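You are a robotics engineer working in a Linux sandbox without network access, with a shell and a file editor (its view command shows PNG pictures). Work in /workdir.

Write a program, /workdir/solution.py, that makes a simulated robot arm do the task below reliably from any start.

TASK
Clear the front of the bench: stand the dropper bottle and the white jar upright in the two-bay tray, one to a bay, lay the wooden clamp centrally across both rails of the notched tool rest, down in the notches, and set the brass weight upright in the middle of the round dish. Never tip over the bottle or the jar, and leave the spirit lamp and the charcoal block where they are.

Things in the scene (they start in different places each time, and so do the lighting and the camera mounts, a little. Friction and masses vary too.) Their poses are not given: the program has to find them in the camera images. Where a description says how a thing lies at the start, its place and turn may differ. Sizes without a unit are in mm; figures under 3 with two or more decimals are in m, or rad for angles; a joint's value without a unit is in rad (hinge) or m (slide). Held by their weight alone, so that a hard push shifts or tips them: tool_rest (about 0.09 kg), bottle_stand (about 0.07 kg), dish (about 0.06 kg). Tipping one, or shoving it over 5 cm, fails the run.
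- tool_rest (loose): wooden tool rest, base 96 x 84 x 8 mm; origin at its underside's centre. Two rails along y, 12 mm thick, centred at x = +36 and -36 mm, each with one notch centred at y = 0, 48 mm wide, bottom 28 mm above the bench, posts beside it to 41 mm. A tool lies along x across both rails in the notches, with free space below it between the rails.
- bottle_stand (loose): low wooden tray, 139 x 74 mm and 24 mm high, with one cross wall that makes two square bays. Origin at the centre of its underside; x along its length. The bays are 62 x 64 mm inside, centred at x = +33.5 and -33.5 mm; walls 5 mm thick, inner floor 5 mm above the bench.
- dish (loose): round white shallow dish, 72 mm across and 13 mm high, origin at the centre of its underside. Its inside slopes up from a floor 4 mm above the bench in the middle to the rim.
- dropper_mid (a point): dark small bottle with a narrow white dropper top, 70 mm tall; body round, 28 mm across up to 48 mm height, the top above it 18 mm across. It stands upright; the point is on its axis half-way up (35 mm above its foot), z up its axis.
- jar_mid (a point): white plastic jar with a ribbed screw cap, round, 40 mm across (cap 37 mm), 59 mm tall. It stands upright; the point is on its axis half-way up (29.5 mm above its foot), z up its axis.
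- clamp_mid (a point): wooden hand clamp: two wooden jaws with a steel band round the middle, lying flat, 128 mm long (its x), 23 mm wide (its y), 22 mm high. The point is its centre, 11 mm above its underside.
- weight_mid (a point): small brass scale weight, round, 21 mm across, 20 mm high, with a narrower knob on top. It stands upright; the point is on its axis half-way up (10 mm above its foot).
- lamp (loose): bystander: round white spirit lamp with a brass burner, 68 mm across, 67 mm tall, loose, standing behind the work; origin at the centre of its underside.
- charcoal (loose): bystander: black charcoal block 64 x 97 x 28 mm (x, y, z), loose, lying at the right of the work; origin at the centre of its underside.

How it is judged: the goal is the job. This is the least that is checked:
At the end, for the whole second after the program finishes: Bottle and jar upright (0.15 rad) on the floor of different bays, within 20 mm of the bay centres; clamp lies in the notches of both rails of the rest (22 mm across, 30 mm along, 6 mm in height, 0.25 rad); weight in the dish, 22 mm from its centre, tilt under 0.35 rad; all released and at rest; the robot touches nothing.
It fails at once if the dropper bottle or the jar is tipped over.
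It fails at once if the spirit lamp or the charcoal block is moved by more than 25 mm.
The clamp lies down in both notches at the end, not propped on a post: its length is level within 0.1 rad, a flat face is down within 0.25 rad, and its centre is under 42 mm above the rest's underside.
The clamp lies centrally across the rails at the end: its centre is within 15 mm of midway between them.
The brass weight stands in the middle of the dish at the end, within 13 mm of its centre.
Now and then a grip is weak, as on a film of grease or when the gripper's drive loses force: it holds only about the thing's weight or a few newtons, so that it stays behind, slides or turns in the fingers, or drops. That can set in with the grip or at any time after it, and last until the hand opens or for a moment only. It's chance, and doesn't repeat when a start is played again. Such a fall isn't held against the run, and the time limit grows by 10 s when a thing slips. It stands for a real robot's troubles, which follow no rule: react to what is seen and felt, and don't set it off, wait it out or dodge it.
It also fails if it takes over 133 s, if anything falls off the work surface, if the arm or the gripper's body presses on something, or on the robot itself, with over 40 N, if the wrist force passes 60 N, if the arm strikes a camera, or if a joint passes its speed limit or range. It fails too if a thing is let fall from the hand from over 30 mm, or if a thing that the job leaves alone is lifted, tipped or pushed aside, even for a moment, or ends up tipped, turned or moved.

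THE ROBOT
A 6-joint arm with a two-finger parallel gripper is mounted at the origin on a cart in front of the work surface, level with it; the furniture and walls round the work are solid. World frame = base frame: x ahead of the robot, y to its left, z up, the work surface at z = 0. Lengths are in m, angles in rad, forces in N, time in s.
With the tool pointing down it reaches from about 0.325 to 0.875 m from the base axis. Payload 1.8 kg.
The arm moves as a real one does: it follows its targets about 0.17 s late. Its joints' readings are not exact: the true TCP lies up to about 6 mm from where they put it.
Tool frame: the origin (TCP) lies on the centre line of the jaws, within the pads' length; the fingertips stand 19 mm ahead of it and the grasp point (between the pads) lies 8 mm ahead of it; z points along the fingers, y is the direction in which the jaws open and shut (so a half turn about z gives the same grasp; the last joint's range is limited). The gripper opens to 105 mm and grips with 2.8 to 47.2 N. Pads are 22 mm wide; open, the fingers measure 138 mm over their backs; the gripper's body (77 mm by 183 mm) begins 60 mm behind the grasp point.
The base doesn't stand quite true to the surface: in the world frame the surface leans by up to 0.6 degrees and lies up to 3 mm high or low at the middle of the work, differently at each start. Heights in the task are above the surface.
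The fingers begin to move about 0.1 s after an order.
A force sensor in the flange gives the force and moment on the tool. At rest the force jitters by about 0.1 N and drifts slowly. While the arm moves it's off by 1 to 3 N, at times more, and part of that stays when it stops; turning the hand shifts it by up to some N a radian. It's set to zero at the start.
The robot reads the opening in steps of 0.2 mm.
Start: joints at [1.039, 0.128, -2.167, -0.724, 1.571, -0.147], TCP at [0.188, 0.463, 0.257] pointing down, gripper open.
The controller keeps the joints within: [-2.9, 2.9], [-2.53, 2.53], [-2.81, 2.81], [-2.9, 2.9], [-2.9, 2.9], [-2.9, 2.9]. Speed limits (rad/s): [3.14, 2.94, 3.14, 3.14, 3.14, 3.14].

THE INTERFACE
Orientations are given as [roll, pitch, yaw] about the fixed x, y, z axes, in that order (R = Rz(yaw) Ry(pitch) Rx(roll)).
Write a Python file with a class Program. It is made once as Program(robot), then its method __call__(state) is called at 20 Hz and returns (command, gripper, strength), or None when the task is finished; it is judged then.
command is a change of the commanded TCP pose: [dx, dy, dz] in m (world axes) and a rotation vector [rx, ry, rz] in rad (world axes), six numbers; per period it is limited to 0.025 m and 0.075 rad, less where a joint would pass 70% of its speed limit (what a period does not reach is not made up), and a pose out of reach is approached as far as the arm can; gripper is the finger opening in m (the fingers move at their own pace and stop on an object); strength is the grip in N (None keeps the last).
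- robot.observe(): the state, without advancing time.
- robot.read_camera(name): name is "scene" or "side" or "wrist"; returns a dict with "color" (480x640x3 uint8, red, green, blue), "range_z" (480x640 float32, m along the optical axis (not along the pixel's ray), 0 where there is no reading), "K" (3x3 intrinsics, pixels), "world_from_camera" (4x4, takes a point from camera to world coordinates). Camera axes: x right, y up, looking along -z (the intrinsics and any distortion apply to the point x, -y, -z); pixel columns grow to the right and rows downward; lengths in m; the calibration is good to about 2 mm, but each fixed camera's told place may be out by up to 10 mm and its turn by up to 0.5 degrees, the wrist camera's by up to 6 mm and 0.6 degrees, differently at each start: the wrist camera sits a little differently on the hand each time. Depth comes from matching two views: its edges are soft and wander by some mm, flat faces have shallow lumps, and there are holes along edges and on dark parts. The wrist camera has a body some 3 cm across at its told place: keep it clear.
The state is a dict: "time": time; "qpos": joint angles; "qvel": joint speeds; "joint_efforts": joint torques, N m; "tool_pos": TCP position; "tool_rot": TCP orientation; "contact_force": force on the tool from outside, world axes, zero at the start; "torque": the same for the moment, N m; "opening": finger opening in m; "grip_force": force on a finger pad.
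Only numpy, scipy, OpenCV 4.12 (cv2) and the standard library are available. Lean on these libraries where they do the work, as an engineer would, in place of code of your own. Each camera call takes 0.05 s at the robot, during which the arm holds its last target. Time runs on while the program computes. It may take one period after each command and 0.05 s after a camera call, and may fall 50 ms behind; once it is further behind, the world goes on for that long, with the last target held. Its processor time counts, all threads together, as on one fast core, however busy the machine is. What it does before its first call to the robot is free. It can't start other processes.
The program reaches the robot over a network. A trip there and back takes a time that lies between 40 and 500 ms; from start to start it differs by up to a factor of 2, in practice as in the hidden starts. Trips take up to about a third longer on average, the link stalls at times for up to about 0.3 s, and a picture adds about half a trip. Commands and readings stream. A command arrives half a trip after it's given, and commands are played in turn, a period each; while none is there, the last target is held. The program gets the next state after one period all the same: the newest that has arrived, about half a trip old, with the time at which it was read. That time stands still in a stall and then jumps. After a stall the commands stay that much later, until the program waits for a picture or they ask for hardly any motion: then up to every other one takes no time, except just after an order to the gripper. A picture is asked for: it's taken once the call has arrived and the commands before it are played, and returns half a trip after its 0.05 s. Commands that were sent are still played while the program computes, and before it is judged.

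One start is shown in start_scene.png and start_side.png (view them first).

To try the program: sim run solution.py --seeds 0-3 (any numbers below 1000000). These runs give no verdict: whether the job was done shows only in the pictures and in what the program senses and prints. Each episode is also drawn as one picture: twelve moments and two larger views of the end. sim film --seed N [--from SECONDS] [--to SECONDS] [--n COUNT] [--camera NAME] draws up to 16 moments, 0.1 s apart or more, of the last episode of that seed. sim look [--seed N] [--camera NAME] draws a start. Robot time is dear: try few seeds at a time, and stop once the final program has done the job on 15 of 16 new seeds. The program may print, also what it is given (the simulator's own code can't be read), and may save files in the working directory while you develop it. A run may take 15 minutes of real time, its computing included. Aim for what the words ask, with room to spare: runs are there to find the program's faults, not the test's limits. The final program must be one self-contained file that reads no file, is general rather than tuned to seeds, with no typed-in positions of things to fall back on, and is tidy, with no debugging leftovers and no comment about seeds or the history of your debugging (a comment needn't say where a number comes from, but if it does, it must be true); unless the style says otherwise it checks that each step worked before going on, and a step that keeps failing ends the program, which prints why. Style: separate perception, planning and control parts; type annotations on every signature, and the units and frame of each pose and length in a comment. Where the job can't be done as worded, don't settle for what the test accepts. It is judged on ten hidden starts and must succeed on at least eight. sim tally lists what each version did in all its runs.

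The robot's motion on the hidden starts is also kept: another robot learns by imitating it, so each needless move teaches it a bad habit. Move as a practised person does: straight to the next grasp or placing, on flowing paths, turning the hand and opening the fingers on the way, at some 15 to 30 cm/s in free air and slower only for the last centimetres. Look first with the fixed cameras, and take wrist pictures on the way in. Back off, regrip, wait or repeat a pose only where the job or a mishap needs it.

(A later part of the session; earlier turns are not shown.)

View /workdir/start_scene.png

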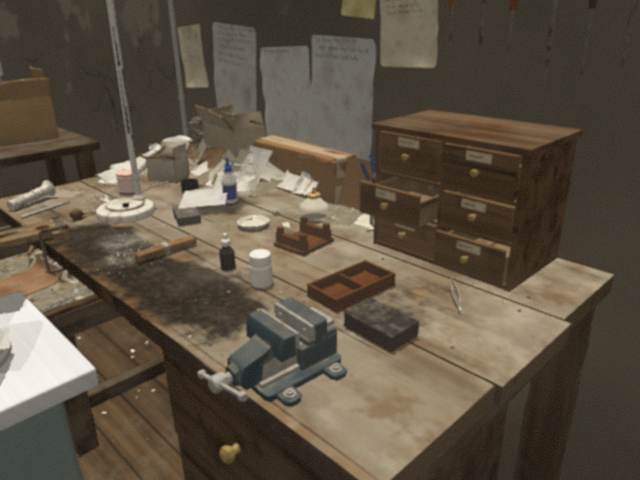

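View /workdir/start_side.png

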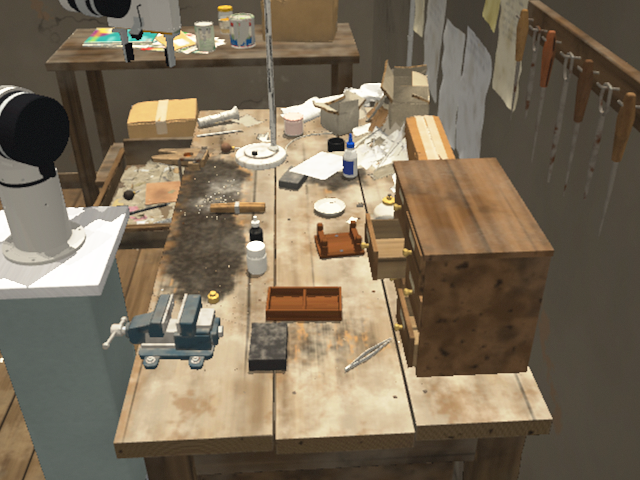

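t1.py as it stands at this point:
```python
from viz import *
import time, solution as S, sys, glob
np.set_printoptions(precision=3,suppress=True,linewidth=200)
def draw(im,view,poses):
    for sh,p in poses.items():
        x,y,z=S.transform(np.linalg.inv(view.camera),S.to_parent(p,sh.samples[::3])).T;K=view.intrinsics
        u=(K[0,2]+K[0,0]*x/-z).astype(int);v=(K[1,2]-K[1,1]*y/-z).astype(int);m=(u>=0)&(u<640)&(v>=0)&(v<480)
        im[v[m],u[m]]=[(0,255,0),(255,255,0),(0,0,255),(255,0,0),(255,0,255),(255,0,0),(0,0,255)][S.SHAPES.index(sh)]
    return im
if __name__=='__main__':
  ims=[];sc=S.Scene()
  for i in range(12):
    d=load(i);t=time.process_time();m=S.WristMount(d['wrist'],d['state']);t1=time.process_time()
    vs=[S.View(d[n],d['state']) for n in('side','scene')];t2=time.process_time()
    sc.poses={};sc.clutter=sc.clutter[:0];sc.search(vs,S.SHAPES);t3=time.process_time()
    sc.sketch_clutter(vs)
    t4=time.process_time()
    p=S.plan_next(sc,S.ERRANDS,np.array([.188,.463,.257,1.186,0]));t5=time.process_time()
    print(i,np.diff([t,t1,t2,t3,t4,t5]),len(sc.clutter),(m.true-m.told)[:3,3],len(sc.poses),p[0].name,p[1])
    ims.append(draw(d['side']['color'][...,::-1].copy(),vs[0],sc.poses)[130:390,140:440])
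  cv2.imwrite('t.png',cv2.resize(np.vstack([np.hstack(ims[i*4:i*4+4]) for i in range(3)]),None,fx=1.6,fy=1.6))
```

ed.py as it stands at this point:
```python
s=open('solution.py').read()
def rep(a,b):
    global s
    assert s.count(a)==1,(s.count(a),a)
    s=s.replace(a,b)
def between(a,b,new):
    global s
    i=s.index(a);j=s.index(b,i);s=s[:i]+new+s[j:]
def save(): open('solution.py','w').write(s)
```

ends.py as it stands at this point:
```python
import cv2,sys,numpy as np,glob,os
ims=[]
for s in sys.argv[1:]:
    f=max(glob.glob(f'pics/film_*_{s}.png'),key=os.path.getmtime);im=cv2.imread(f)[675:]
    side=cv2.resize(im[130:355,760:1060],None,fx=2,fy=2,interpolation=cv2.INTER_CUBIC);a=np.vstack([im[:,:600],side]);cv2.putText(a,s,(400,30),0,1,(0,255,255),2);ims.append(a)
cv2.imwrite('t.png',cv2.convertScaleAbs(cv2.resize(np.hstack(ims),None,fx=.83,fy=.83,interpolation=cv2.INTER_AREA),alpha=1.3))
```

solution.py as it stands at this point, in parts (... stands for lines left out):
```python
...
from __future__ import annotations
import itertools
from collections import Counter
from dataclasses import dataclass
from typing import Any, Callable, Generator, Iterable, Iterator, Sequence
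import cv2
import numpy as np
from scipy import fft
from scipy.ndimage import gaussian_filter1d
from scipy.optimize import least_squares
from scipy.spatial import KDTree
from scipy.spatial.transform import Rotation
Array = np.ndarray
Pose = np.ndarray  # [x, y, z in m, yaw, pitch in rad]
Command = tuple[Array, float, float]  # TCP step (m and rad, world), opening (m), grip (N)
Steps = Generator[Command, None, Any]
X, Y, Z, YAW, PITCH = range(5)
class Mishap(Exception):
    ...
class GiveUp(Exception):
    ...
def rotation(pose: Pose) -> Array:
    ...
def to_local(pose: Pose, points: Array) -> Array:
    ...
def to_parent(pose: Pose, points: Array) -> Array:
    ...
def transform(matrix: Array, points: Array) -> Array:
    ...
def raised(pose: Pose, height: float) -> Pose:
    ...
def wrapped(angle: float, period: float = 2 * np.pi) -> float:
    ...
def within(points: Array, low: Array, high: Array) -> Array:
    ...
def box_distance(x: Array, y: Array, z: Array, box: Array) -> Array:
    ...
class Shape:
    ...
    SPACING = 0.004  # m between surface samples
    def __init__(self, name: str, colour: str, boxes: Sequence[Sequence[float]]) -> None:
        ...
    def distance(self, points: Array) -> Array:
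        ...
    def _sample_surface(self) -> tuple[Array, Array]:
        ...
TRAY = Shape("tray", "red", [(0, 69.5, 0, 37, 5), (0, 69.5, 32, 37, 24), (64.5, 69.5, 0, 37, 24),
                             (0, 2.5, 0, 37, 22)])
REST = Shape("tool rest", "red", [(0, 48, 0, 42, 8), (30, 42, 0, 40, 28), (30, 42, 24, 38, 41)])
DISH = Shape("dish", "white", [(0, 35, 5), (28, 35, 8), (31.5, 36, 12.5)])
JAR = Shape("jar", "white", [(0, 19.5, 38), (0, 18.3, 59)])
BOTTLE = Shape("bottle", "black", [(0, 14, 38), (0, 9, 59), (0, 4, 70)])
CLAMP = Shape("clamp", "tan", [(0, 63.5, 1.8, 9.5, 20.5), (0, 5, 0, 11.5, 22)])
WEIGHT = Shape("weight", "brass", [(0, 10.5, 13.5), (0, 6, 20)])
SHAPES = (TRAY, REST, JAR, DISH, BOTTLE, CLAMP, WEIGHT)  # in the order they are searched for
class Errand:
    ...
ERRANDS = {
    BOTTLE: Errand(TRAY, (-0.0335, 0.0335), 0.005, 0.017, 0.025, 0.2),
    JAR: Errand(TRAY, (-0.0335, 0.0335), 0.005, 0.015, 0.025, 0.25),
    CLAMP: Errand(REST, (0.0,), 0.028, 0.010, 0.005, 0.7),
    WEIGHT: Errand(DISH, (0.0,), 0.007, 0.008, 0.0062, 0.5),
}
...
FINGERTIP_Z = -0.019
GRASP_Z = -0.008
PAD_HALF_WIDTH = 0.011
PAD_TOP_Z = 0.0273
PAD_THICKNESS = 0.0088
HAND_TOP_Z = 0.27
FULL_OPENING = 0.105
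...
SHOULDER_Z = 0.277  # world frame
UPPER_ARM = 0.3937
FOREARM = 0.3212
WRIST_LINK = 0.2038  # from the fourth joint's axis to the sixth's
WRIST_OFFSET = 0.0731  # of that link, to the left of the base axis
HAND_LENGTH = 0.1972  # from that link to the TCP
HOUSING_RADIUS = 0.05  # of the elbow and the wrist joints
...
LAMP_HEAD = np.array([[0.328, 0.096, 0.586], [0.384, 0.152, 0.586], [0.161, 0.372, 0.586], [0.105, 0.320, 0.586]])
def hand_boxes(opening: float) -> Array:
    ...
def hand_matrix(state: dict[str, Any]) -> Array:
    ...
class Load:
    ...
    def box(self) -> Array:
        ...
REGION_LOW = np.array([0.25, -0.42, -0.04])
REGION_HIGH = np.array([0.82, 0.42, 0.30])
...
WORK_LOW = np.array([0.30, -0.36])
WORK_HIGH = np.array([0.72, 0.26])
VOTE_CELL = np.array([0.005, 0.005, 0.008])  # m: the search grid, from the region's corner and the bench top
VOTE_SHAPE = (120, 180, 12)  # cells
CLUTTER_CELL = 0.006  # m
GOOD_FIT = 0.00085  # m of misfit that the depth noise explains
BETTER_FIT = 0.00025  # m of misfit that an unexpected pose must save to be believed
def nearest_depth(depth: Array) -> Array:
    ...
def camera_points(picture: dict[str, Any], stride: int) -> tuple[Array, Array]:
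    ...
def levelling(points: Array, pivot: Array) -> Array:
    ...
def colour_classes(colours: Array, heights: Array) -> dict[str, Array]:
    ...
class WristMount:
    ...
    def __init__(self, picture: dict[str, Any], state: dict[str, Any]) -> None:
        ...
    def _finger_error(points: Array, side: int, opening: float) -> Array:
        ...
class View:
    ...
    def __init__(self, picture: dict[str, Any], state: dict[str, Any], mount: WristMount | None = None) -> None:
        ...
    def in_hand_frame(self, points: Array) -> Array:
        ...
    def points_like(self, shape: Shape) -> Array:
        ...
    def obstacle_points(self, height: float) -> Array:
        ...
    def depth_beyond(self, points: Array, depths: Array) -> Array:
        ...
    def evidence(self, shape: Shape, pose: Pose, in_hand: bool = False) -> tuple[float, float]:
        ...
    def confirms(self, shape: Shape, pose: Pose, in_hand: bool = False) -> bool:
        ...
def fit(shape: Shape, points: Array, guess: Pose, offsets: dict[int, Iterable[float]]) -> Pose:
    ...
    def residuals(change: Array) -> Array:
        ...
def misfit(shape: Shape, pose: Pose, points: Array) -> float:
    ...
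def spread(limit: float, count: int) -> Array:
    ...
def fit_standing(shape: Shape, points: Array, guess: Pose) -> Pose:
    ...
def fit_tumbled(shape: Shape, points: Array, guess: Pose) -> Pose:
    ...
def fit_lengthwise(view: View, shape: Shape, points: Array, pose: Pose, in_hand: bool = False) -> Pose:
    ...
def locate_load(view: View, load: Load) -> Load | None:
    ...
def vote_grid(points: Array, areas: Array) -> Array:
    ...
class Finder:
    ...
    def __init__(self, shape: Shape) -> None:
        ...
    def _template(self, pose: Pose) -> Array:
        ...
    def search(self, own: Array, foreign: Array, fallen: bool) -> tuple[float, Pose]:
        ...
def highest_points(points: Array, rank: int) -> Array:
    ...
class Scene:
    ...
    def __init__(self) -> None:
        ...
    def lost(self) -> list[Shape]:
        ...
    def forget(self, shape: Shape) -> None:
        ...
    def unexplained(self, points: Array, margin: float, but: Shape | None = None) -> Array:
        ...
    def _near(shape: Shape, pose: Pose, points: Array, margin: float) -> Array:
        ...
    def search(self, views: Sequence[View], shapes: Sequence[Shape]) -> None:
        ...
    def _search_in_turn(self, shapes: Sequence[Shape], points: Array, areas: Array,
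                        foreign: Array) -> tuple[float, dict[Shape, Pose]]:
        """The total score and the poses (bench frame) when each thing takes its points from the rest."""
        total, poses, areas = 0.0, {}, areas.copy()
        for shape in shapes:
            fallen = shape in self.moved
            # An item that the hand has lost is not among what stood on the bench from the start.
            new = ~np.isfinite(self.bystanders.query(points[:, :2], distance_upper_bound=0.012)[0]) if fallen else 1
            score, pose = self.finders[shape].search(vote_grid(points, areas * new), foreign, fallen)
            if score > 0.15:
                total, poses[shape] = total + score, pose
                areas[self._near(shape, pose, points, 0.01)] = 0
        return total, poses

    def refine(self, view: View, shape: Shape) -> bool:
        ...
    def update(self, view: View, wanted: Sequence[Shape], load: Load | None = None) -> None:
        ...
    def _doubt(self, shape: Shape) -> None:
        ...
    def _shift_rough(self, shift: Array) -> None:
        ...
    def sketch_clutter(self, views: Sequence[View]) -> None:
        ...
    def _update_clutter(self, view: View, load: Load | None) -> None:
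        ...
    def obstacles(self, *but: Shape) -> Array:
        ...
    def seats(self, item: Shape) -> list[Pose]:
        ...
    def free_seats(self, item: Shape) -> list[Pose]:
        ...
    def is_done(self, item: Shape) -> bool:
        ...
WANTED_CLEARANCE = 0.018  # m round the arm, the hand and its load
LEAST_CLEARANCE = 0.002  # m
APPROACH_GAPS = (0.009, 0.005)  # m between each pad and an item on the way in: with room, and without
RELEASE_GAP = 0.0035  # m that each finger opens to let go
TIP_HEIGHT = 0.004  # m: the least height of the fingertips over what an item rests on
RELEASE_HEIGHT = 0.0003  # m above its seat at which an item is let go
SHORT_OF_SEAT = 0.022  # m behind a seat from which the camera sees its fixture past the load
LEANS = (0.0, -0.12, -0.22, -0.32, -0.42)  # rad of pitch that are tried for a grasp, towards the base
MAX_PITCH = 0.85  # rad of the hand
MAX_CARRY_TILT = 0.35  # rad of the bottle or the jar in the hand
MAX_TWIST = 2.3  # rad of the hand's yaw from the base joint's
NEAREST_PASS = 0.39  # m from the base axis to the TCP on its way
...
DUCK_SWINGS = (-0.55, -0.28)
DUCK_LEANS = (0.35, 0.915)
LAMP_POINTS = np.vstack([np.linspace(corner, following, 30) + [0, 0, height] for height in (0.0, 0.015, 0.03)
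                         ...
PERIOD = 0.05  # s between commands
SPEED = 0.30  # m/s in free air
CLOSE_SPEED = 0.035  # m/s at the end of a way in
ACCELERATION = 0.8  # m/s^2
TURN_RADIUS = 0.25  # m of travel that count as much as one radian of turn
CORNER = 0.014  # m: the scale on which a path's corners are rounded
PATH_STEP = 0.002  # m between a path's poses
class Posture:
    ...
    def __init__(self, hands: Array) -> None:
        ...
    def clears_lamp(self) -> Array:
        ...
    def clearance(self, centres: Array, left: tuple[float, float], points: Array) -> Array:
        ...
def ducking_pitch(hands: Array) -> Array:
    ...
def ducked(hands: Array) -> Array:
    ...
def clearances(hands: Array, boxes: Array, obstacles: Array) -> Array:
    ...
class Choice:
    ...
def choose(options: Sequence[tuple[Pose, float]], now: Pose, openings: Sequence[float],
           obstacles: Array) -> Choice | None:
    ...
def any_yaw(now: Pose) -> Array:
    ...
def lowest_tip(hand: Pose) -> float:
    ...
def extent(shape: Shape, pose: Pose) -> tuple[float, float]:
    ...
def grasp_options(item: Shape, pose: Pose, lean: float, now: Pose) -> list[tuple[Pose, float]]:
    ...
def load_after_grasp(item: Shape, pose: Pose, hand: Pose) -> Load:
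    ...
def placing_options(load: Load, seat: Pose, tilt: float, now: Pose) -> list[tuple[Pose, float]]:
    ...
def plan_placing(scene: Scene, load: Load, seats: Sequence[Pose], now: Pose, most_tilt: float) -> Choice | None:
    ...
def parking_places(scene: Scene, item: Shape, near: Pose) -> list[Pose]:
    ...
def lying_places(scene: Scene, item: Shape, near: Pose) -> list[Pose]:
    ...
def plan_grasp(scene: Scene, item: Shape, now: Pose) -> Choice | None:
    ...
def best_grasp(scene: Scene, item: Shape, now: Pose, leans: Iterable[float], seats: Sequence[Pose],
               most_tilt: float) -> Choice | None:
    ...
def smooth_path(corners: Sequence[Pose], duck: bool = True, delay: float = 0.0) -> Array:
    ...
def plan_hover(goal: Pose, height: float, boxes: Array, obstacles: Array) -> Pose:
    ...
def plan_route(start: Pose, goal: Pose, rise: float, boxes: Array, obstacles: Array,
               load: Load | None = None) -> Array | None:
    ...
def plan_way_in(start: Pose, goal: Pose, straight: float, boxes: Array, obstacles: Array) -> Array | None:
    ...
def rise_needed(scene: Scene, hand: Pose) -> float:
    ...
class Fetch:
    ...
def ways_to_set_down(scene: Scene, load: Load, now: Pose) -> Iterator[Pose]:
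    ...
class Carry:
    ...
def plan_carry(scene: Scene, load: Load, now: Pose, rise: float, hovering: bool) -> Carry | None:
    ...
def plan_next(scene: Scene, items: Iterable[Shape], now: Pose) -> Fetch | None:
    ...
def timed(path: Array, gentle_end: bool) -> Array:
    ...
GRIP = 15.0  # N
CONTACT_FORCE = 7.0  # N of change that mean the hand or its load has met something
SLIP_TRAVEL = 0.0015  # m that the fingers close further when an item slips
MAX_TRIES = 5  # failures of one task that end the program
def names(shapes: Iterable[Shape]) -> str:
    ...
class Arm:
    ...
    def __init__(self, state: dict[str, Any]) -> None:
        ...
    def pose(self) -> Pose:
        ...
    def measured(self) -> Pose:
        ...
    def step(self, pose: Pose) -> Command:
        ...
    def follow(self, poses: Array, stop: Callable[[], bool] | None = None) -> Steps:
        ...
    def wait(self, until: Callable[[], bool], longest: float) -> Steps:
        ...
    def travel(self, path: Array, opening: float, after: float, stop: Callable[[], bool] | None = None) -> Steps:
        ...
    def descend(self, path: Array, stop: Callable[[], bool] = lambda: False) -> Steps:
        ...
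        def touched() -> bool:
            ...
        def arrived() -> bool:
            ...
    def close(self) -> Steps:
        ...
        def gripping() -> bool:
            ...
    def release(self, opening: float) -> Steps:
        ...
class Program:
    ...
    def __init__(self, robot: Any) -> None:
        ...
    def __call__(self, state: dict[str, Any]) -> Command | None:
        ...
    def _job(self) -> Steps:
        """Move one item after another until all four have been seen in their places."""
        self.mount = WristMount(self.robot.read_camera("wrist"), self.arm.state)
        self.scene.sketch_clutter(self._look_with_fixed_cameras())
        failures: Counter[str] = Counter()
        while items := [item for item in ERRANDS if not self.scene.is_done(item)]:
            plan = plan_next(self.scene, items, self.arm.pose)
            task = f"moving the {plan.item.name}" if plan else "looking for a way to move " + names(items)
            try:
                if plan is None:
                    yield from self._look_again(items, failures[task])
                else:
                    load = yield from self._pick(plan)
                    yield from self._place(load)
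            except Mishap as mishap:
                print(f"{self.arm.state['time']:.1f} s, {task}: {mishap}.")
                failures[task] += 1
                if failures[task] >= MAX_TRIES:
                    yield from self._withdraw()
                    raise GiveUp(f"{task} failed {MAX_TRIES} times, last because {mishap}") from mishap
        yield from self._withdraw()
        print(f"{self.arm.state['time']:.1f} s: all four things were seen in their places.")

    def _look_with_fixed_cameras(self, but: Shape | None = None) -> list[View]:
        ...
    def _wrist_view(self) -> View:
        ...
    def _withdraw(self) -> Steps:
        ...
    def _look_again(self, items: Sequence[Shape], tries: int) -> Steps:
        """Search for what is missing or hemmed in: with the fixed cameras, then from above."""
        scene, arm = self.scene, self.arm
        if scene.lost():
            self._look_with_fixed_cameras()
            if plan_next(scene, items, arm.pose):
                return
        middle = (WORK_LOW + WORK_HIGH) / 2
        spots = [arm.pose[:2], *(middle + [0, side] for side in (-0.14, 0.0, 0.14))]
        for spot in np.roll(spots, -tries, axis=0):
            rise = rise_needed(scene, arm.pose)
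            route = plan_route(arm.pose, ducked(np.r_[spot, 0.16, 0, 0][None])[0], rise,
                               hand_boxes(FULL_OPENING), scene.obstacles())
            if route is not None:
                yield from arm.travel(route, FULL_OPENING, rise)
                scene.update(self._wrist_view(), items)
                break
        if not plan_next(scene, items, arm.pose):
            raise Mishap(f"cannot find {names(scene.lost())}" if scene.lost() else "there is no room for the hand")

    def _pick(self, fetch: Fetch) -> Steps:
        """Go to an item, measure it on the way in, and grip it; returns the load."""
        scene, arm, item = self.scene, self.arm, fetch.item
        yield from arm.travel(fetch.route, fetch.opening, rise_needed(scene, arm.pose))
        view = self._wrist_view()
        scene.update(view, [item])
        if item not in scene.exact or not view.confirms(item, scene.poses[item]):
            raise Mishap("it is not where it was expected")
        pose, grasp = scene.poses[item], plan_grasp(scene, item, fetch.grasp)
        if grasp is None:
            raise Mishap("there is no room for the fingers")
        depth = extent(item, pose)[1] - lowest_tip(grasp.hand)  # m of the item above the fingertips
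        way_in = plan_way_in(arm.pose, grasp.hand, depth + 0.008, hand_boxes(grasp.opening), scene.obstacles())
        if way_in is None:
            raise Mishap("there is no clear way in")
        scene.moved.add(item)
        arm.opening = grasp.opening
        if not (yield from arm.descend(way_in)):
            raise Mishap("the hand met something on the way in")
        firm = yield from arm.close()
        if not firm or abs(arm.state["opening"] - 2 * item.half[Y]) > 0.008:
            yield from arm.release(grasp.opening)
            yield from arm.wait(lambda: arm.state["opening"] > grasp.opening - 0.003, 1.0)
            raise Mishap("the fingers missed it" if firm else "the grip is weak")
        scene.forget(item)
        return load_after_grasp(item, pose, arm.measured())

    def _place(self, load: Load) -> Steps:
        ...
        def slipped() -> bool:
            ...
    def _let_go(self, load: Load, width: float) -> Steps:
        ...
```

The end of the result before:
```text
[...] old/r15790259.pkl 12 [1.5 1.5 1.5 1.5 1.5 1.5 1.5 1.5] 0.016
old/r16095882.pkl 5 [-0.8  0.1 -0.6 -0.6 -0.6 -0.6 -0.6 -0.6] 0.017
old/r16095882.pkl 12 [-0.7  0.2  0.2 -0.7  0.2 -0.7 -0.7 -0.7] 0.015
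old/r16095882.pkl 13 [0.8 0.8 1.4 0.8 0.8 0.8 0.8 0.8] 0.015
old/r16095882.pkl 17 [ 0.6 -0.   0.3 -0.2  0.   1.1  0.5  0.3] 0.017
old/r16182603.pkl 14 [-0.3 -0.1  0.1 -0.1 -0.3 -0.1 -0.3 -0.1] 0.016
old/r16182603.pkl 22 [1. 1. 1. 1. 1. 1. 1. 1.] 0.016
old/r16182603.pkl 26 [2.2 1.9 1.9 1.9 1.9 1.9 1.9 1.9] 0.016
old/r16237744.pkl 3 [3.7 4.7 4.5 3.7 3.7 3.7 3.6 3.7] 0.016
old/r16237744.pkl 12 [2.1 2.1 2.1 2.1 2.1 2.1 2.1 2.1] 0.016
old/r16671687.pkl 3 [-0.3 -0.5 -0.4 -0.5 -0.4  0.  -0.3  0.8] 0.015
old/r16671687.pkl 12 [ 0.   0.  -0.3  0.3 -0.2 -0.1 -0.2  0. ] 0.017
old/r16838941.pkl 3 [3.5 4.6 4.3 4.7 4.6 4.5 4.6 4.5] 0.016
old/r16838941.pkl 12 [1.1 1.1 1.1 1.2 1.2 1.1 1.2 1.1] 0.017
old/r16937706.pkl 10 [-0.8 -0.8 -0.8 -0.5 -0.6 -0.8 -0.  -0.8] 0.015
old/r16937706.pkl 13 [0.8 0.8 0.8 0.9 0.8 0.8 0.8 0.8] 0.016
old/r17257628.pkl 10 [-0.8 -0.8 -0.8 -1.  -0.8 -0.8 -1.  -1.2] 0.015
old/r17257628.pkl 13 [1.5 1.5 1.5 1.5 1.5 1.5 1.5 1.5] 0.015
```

```bash
cd /workdir; export OMP_NUM_THREADS=1 OPENBLAS_NUM_THREADS=1; cat > c4.py <<'E'
from t1 import *
import pickle
from solution import *
sc=Scene()
def top(vs,name):
    P=np.vstack([v.points for v in vs]);A=np.concatenate([v.areas for v in vs]);own=np.concatenate([v.classes['brass'] for v in vs]);fo=vote_grid(P[~own],A[~own])
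    sc.poses={};sc.search(vs,SHAPES[:-1]);own[own]=sc.unexplained(P[own],.004);P,A=P[own],A[own];o=[]
    for _ in range(2):
        s,p=sc.finders[WEIGHT].search(vote_grid(P,A),fo,False);o.append('%.2f %s'%(s,p[:2]));A=A*(np.hypot(*(P-p[:3]).T[:2])>.04)
    print(name,*o)
for i in range(33):
    d=load(i);top([View(d[n],d['state']) for n in('side','scene')],i)
L=pickle.load(open('runs/r17501115.pkl','rb'))
for k in (1,12,15): top([View(L['pics'][j][1],L['pics'][j][2]) for j in (k,k+1)],'203')
m=WristMount(L['pics'][0][1],L['pics'][0][2]);K=L['pics'][0][1]['K']
for spot in ((.40,-.19),(.40,-.05),(.40,.09),(.51,-.19)):
  h=ducked(np.array([[*spot,.16,0,0]]))[0];H=np.eye(4);H[:3,:3]=rotation(h);H[:3,3]=h[:3];C=H@m.true;o=[]
  for u,v in ((320,0),(320,425),(0,400),(640,400)):
    r=C[:3,:3]@[(u-K[0,2])/K[0,0],(K[1,2]-v)/K[1,1],-1];o.append((C[:3,3]-r*C[2,3]/r[2])[:2])
  print(h,Posture(h).possible,o)
E
python3 c4.py; cat > c5.py <<'E'
import pickle,numpy as np,glob,re,solution as S
from solution import *
np.set_printoptions(precision=1,suppress=True,linewidth=200)
N={s.name:s for s in SHAPES};sc=Scene();rng=np.random.default_rng(0)
for f in glob.glob('runs/*.pkl')+sorted(glob.glob('old/*.pkl'))[-18:]:
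  L=pickle.load(open(f,'rb'));m=WristMount(L['pics'][0][1],L['pics'][0][2]);S_=dict(L['scenes'])
  for k,p in S_.items():
   for it in (JAR,BOTTLE,WEIGHT):
    fx=ERRANDS[it].fixture
    if k<len(L['pics']) and it.name in p and fx.name in p and abs(L['pics'][k][2]['opening']-2*it.half[0]-.007)<.002 and np.hypot(*(p[it.name][:2]-L['pics'][k][2]['tool_pos'][:2]))<.015 and np.hypot(*(p[it.name]-p[fx.name])[:2])<.04:
      v=View(L['pics'][k][1],L['pics'][k][2],m);out=[];bad=0
      for t in range(6):
        sc.poses={N[a]:b.copy() for a,b in p.items()};sc.exact=set(sc.poses)-{it};sc.moved={it}
        sc.poses[it][:3]+=rng.normal(0,1,3)*[.002,.001,.001];sc.poses[fx][:2]+=rng.normal(0,.0007,2)
        sc.update(v,[it,fx]);bad+=not sc.is_done(it)
        if it in sc.poses and fx in sc.poses: out.append(min((sc.poses[it]-q for q in sc.seats(it)),key=lambda e:np.hypot(*e[:2])))
      out=np.array(out);print(it.name,f,k,'bad',bad,out[:,:3].min(0)*1000,out[:,:3].max(0)*1000,abs(out[:,4]).max())
E
python3 c5.py > c5.txt; grep -c "bad 0" c5.txt; grep -v "bad 0" c5.txt
```

```text
0 0.45 [ 0.422 -0.017] 0.00 [ 0.338 -0.332]
1 0.79 [ 0.488 -0.062] 0.00 [ 0.333 -0.342]
2 0.76 [ 0.453 -0.157] 0.00 [ 0.357 -0.277]
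3 0.56 [0.453 0.043] 0.00 [ 0.323 -0.337]
4 0.58 [0.483 0.048] 0.00 [ 0.302 -0.323]
5 0.80 [0.402 0.112] 0.00 [ 0.383 -0.342]
6 0.95 [ 0.463 -0.152] 0.00 [ 0.357 -0.287]
7 0.84 [ 0.407 -0.128] 0.00 [ 0.343 -0.267]
8 0.61 [ 0.383 -0.227] 0.00 [ 0.372 -0.352]
9 0.23 [0.458 0.102] 0.00 [ 0.492 -0.357]
10 0.44 [0.422 0.033] 0.00 [ 0.318 -0.307]
11 0.86 [ 0.407 -0.122] 0.00 [ 0.353 -0.352]
12 0.73 [ 0.397 -0.142] 0.00 [ 0.297 -0.318]
13 0.69 [0.427 0.033] 0.00 [ 0.333 -0.332]
14 0.99 [ 0.388 -0.182] 0.00 [ 0.378 -0.357]
15 0.27 [ 0.478 -0.022] 0.00 [ 0.323 -0.347]
16 0.90 [ 0.412 -0.157] 0.00 [ 0.362 -0.323]
17 0.33 [ 0.473 -0.068] 0.00 [ 0.333 -0.282]
18 0.12 [ 0.427 -0.142] 0.00 [ 0.367 -0.337]
19 0.14 [0.473 0.107] 0.00 [ 0.362 -0.292]
20 0.98 [ 0.458 -0.077] 0.00 [ 0.307 -0.297]
21 0.70 [0.453 0.117] 0.00 [ 0.353 -0.267]
22 0.56 [ 0.397 -0.212] 0.00 [ 0.312 -0.332]
23 0.98 [ 0.432 -0.102] 0.00 [0.468 0.138]
24 1.02 [ 0.443 -0.062] 0.00 [ 0.362 -0.302]
25 0.77 [0.453 0.107] 0.00 [ 0.357 -0.352]
26 1.11 [ 0.438 -0.177] 0.00 [ 0.393 -0.352]
27 0.45 [ 0.417 -0.062] 0.00 [0.483 0.107]
28 0.91 [ 0.407 -0.117] 0.00 [ 0.302 -0.323]
29 0.90 [0.417 0.068] 0.00 [ 0.362 -0.192]
30 0.99 [0.438 0.003] 0.00 [ 0.432 -0.137]
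31 0.50 [ 0.417 -0.232] 0.00 [ 0.412 -0.122]
32 0.80 [ 0.427 -0.132] 0.00 [ 0.318 -0.337]
203 0.11 [ 0.362 -0.247] 0.00 [ 0.353 -0.277]
203 0.04 [ 0.362 -0.252] 0.00 [ 0.362 -0.328]
203 0.18 [ 0.362 -0.247] 0.00 [ 0.302 -0.332]
[ 0.4   -0.19   0.16   0.    -0.126] True [array([ 0.573, -0.194]), array([ 0.252, -0.194]), array([0.274, 0.064]), array([ 0.275, -0.452])]
[ 0.4   -0.05   0.16   0.    -0.361] False [array([ 0.634, -0.054]), array([ 0.305, -0.054]), array([0.323, 0.185]), array([ 0.323, -0.294])]
[ 0.4   0.09  0.16  0.   -0.45] False [array([0.664, 0.086]), array([0.322, 0.086]), array([0.339, 0.321]), array([ 0.339, -0.149])]
[ 0.51  -0.19   0.16   0.    -0.047] True [array([ 0.666, -0.194]), array([ 0.34 , -0.194]), array([0.364, 0.073]), array([ 0.365, -0.461])]
30
Traceback (most recent call last):
  File "/workdir/c5.py", line 17, in <module>
    out=np.array(out);print(it.name,f,k,'bad',bad,out[:,:3].min(0)*1000,out[:,:3].max(0)*1000,abs(out[:,4]).max())
                                                  ~~~^^^^^^
IndexError: too many indices for array: array is 1-dimensional, but 2 were indexed
```

```bash
cd /workdir; export OMP_NUM_THREADS=1 OPENBLAS_NUM_THREADS=1; cat > p28.py <<'E'
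from ed import *
rep("            if score > 0.15:\n","            if score > (0.03 if shape is WEIGHT else 0.15):  # nothing else down there is brass\n")
rep('''        middle = (WORK_LOW + WORK_HIGH) / 2
        spots = [arm.pose[:2], *(middle + [0, side] for side in (-0.14, 0.0, 0.14))]
''','''        # Where to look from (m, bench frame): along the front, but first where something was let fall.
        spots = list(np.linspace(WORK_LOW + 0.17, [WORK_LOW[X] + 0.17, WORK_HIGH[Y] - 0.17], 3))
        if scene.moved.intersection(scene.lost()):
            spots.insert(0, arm.pose[:2])
''')
rep('''                    load = yield from self._pick(plan)
                    yield from self._place(load)''','''                    yield from self._approach(plan)
                    if not self.scene.is_done(plan.item):
                        load = yield from self._grip(plan)
                        yield from self._place(load)''')
rep('''    def _pick(self, fetch: Fetch) -> Steps:
        """Go to an item, measure it on the way in, and grip it; returns the load."""
''','''    def _approach(self, fetch: Fetch) -> Steps:
        """Go to the hover over an item, and measure it from there."""
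''')
rep('''            raise Mishap("it is not where it was expected")
''','''            raise Mishap("it is not where it was expected")

    def _grip(self, fetch: Fetch) -> Steps:
        """Go down to the item and grip it; returns the load."""
        scene, arm, item = self.scene, self.arm, fetch.item
''')
save()
E
python3 p28.py; sed -i 's/out=np.array(out);print/out=np.array(out or [np.full(5,np.nan)]);print/' c5.py; python3 c5.py > c5.txt; grep -c "bad 0" c5.txt; grep -v "bad 0" c5.txt; python3 - <<'E'
from solution import *
for s in np.linspace(WORK_LOW + 0.17, [WORK_LOW[X] + 0.17, WORK_HIGH[Y] - 0.17], 3):
    h=ducked(np.r_[s,.16,0,0][None])[0];print(h,Posture(h).possible)
E
python3 t2.py $(seq 0 32) > t2.txt; grep -c "NO " t2.txt; grep -c ^weight t2.txt
```

```text
52
jar old/r15620175.pkl 9 bad 6 [nan nan nan] [nan nan nan] nan
jar old/r15620175.pkl 12 bad 6 [nan nan nan] [nan nan nan] nan
jar old/r15620175.pkl 15 bad 6 [nan nan nan] [nan nan nan] nan
jar old/r15620175.pkl 18 bad 6 [nan nan nan] [nan nan nan] nan
weight old/r16237744.pkl 8 bad 6 [-4.3  2.3 -0.4] [-4.   2.7 -0.4] 1.5673633283265396
weight old/r16671687.pkl 8 bad 6 [11.7 -3.3  1.1] [11.8 -2.9  1.1] 1.7366666835412197
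weight old/r16838941.pkl 8 bad 6 [8.2 1.9 0.5] [8.5 2.1 0.5] 1.5454790070177542
weight old/r16937706.pkl 9 bad 6 [-0.8  1.5 -1.3] [-0.6  2.1 -1.3] 1.880373226227053
weight old/r17257628.pkl 9 bad 6 [ 0.   0.5 -1.2] [ 0.2  0.9 -1.2] 1.8049193892283795
[ 0.47       -0.19        0.16        0.         -0.01048055] True
[ 0.47       -0.05        0.16        0.         -0.49841516] True
[ 0.47        0.09        0.16        0.         -0.56499353] True
0
33
```

```bash
cd /workdir; awk 'length>120{print FILENAME": "FNR}' solution.py; sed -n '/^class Program/,$p' solution.py; sim run solution.py --seeds 210-213; python3 ends.py 210 211 212 213
```

View /workdir/t.png

```text
class Program:
    """Runs the job: looks, picks the next item, moves it, and checks each step."""

    def __init__(self, robot: Any) -> None:
        self.scene = Scene()
        self.robot = robot
        self.arm = Arm(robot.observe())
        self.mount: WristMount | None = None
        self.steps = self._job()

    def __call__(self, state: dict[str, Any]) -> Command | None:
        """The next period's command, or None once the job is done or given up."""
        self.arm.state = state
        try:
            return next(self.steps, None)
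        except GiveUp as reason:
            print(f"Stopping, the job is not done: {reason}.")
            return None

    def _job(self) -> Steps:
        """Move one item after another until all four have been seen in their places."""
        self.mount = WristMount(self.robot.read_camera("wrist"), self.arm.state)
        self.scene.sketch_clutter(self._look_with_fixed_cameras())
        failures: Counter[str] = Counter()
        while items := [item for item in ERRANDS if not self.scene.is_done(item)]:
            plan = plan_next(self.scene, items, self.arm.pose)
            task = f"moving the {plan.item.name}" if plan else "looking for a way to move " + names(items)
            try:
                if plan is None:
                    yield from self._look_again(items, failures[task])
                else:
                    yield from self._approach(plan)
                    if not self.scene.is_done(plan.item):
                        load = yield from self._grip(plan)
                        yield from self._place(load)
            except Mishap as mishap:
                print(f"{self.arm.state['time']:.1f} s, {task}: {mishap}.")
                failures[task] += 1
                if failures[task] >= MAX_TRIES:
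                    yield from self._withdraw()
                    raise GiveUp(f"{task} failed {MAX_TRIES} times, last because {mishap}") from mishap
        yield from self._withdraw()
        print(f"{self.arm.state['time']:.1f} s: all four things were seen in their places.")

    def _look_with_fixed_cameras(self, but: Shape | None = None) -> list[View]:
        """Search both fixed cameras' pictures for whatever has no known pose, bar an item in the hand."""
        views = [View(self.robot.read_camera(name), self.arm.state) for name in ("side", "scene")]
        self.scene.search(views, [shape for shape in self.scene.lost() if shape is not but])
        return views

    def _wrist_view(self) -> View:
        """Take a wrist picture, and the bench's height from it."""
        picture = self.robot.read_camera("wrist")
        self.arm.state = self.robot.observe()
        view = View(picture, self.arm.state, self.mount)
        self.arm.bench_z = view.bench_z
        return view

    def _withdraw(self) -> Steps:
        """Lift the hand clear of the work."""
        start = self.arm.pose
        if rise := rise_needed(self.scene, start):
            goal = ducked(raised(start, rise + 0.02)[None])[0]
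            yield from self.arm.follow(timed(smooth_path([start, goal]), gentle_end=False))

    def _look_again(self, items: Sequence[Shape], tries: int) -> Steps:
        """Search for what is missing or hemmed in: with the fixed cameras, then from above."""
        scene, arm = self.scene, self.arm
        if scene.lost():
            self._look_with_fixed_cameras()
            if plan_next(scene, items, arm.pose):
                return
        # Where to look from (m, bench frame): along the front, but first where something was let fall.
        spots = list(np.linspace(WORK_LOW + 0.17, [WORK_LOW[X] + 0.17, WORK_HIGH[Y] - 0.17], 3))
        if scene.moved.intersection(scene.lost()):
            spots.insert(0, arm.pose[:2])
        for spot in np.roll(spots, -tries, axis=0):
            rise = rise_needed(scene, arm.pose)
            route = plan_route(arm.pose, ducked(np.r_[spot, 0.16, 0, 0][None])[0], rise,
                               hand_boxes(FULL_OPENING), scene.obstacles())
            if route is not None:
                yield from arm.travel(route, FULL_OPENING, rise)
                scene.update(self._wrist_view(), items)
                break
        if not plan_next(scene, items, arm.pose):
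            raise Mishap(f"cannot find {names(scene.lost())}" if scene.lost() else "there is no room for the hand")

    def _approach(self, fetch: Fetch) -> Steps:
        """Go to the hover over an item, and measure it from there."""
        scene, arm, item = self.scene, self.arm, fetch.item
        yield from arm.travel(fetch.route, fetch.opening, rise_needed(scene, arm.pose))
        view = self._wrist_view()
        scene.update(view, [item])
        if item not in scene.exact or not view.confirms(item, scene.poses[item]):
            raise Mishap("it is not where it was expected")

    def _grip(self, fetch: Fetch) -> Steps:
        """Go down to the item and grip it; returns the load."""
        scene, arm, item = self.scene, self.arm, fetch.item
        pose, grasp = scene.poses[item], plan_grasp(scene, item, fetch.grasp)
        if grasp is None:
            raise Mishap("there is no room for the fingers")
        depth = extent(item, pose)[1] - lowest_tip(grasp.hand)  # m of the item above the fingertips
        way_in = plan_way_in(arm.pose, grasp.hand, depth + 0.008, hand_boxes(grasp.opening), scene.obstacles())
        if way_in is None:
            raise Mishap("there is no clear way in")
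        scene.moved.add(item)
        arm.opening = grasp.opening
        if not (yield from arm.descend(way_in)):
            raise Mishap("the hand met something on the way in")
        firm = yield from arm.close()
        if not firm or abs(arm.state["opening"] - 2 * item.half[Y]) > 0.008:
            yield from arm.release(grasp.opening)
            yield from arm.wait(lambda: arm.state["opening"] > grasp.opening - 0.003, 1.0)
            raise Mishap("the fingers missed it" if firm else "the grip is weak")
        scene.forget(item)
        return load_after_grasp(item, pose, arm.measured())

    def _place(self, load: Load) -> Steps:
        """Carry the load to its fixture, measure both on the way in, set it down and check it."""
        scene, arm, item = self.scene, self.arm, load.shape
        fixture = ERRANDS[item].fixture
        rise = max(2 * item.half[Z] - ERRANDS[item].tips, 0.02)  # m
        width, hovering = arm.state["opening"], False

        def slipped() -> bool:
            return arm.state["opening"] < width - SLIP_TRAVEL

        for _ in range(2 * MAX_TRIES):
            carry = plan_carry(scene, load, arm.pose, rise, hovering)
            if carry is None:
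                raise GiveUp(f"there is no clear way to set the {item.name} down as it is held")
            if carry.lands and (yield from arm.descend(carry.path, slipped)):
                break
            hovering = not carry.lands and (yield from arm.travel(carry.path, 0.0, 0.0, slipped))
            view = self._wrist_view()
            rise, width = 0.0, arm.state["opening"]
            load = locate_load(view, load) if width > 0.002 else None
            scene.update(view, [fixture], load)
            if load is None:
                raise Mishap("it slipped out of the fingers")
            if fixture not in scene.poses:
                self._look_with_fixed_cameras(but=item)
                hovering = False
        else:
            raise GiveUp(f"the {item.name} cannot be set down")
        yield from self._let_go(load, width)
        if not scene.is_done(item):
            raise Mishap(f"it is not yet properly in the {fixture.name}")

    def _let_go(self, load: Load, width: float) -> Steps:
        """Open the fingers from `width` m, and see where the item has come to rest."""
        item, hand = load.shape, self.arm.pose
        opening = max(width, 2 * item.half[Y]) + 2 * RELEASE_GAP
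        yield from self.arm.release(opening)
        self.scene.poses[item] = np.r_[to_parent(hand, load.pose[:3]), hand[YAW], 0.0]
        self.scene.update(self._wrist_view(), [item, ERRANDS[item].fixture])
        yield from self.arm.wait(lambda: self.arm.state["opening"] > opening - 0.004, 1.0)
seed 210: ran (30.21 s, 0.48 s of it while the program computed)
  peaks (forces smoothed over 0.04 s; joint_speed as a share of its limit): {'wrist_N': 4.37, 'joint_speed': 0.31}
  printed:
    28.7 s: all four things were seen in their places.
seed 211: ran (30.54 s, 0.35 s of it while the program computed)
  peaks (forces smoothed over 0.04 s; joint_speed as a share of its limit): {'wrist_N': 3.21, 'joint_speed': 0.56}
  printed:
    29.1 s: all four things were seen in their places.
seed 212: ran (32.57 s, 0.56 s of it while the program computed)
  peaks (forces smoothed over 0.04 s; joint_speed as a share of its limit): {'wrist_N': 3.79, 'joint_speed': 0.48}
  printed:
    6.0 s, moving the bottle: it slipped out of the fingers.
    31.1 s: all four things were seen in their places.
seed 213: ran (29.52 s, 0.46 s of it while the program computed)
  peaks (forces smoothed over 0.04 s; joint_speed as a share of its limit): {'wrist_N': 4.22, 'joint_speed': 0.47}
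  printed:
    28.1 s: all four things were seen in their places.
seed 210 drawn, picture: /workdir/pics/film_99_210.png
seed 211 drawn, picture: /workdir/pics/film_99_211.png
seed 212 drawn, picture: /workdir/pics/film_99_212.png
seed 213 drawn, picture: /workdir/pics/film_99_213.png
4 run
```

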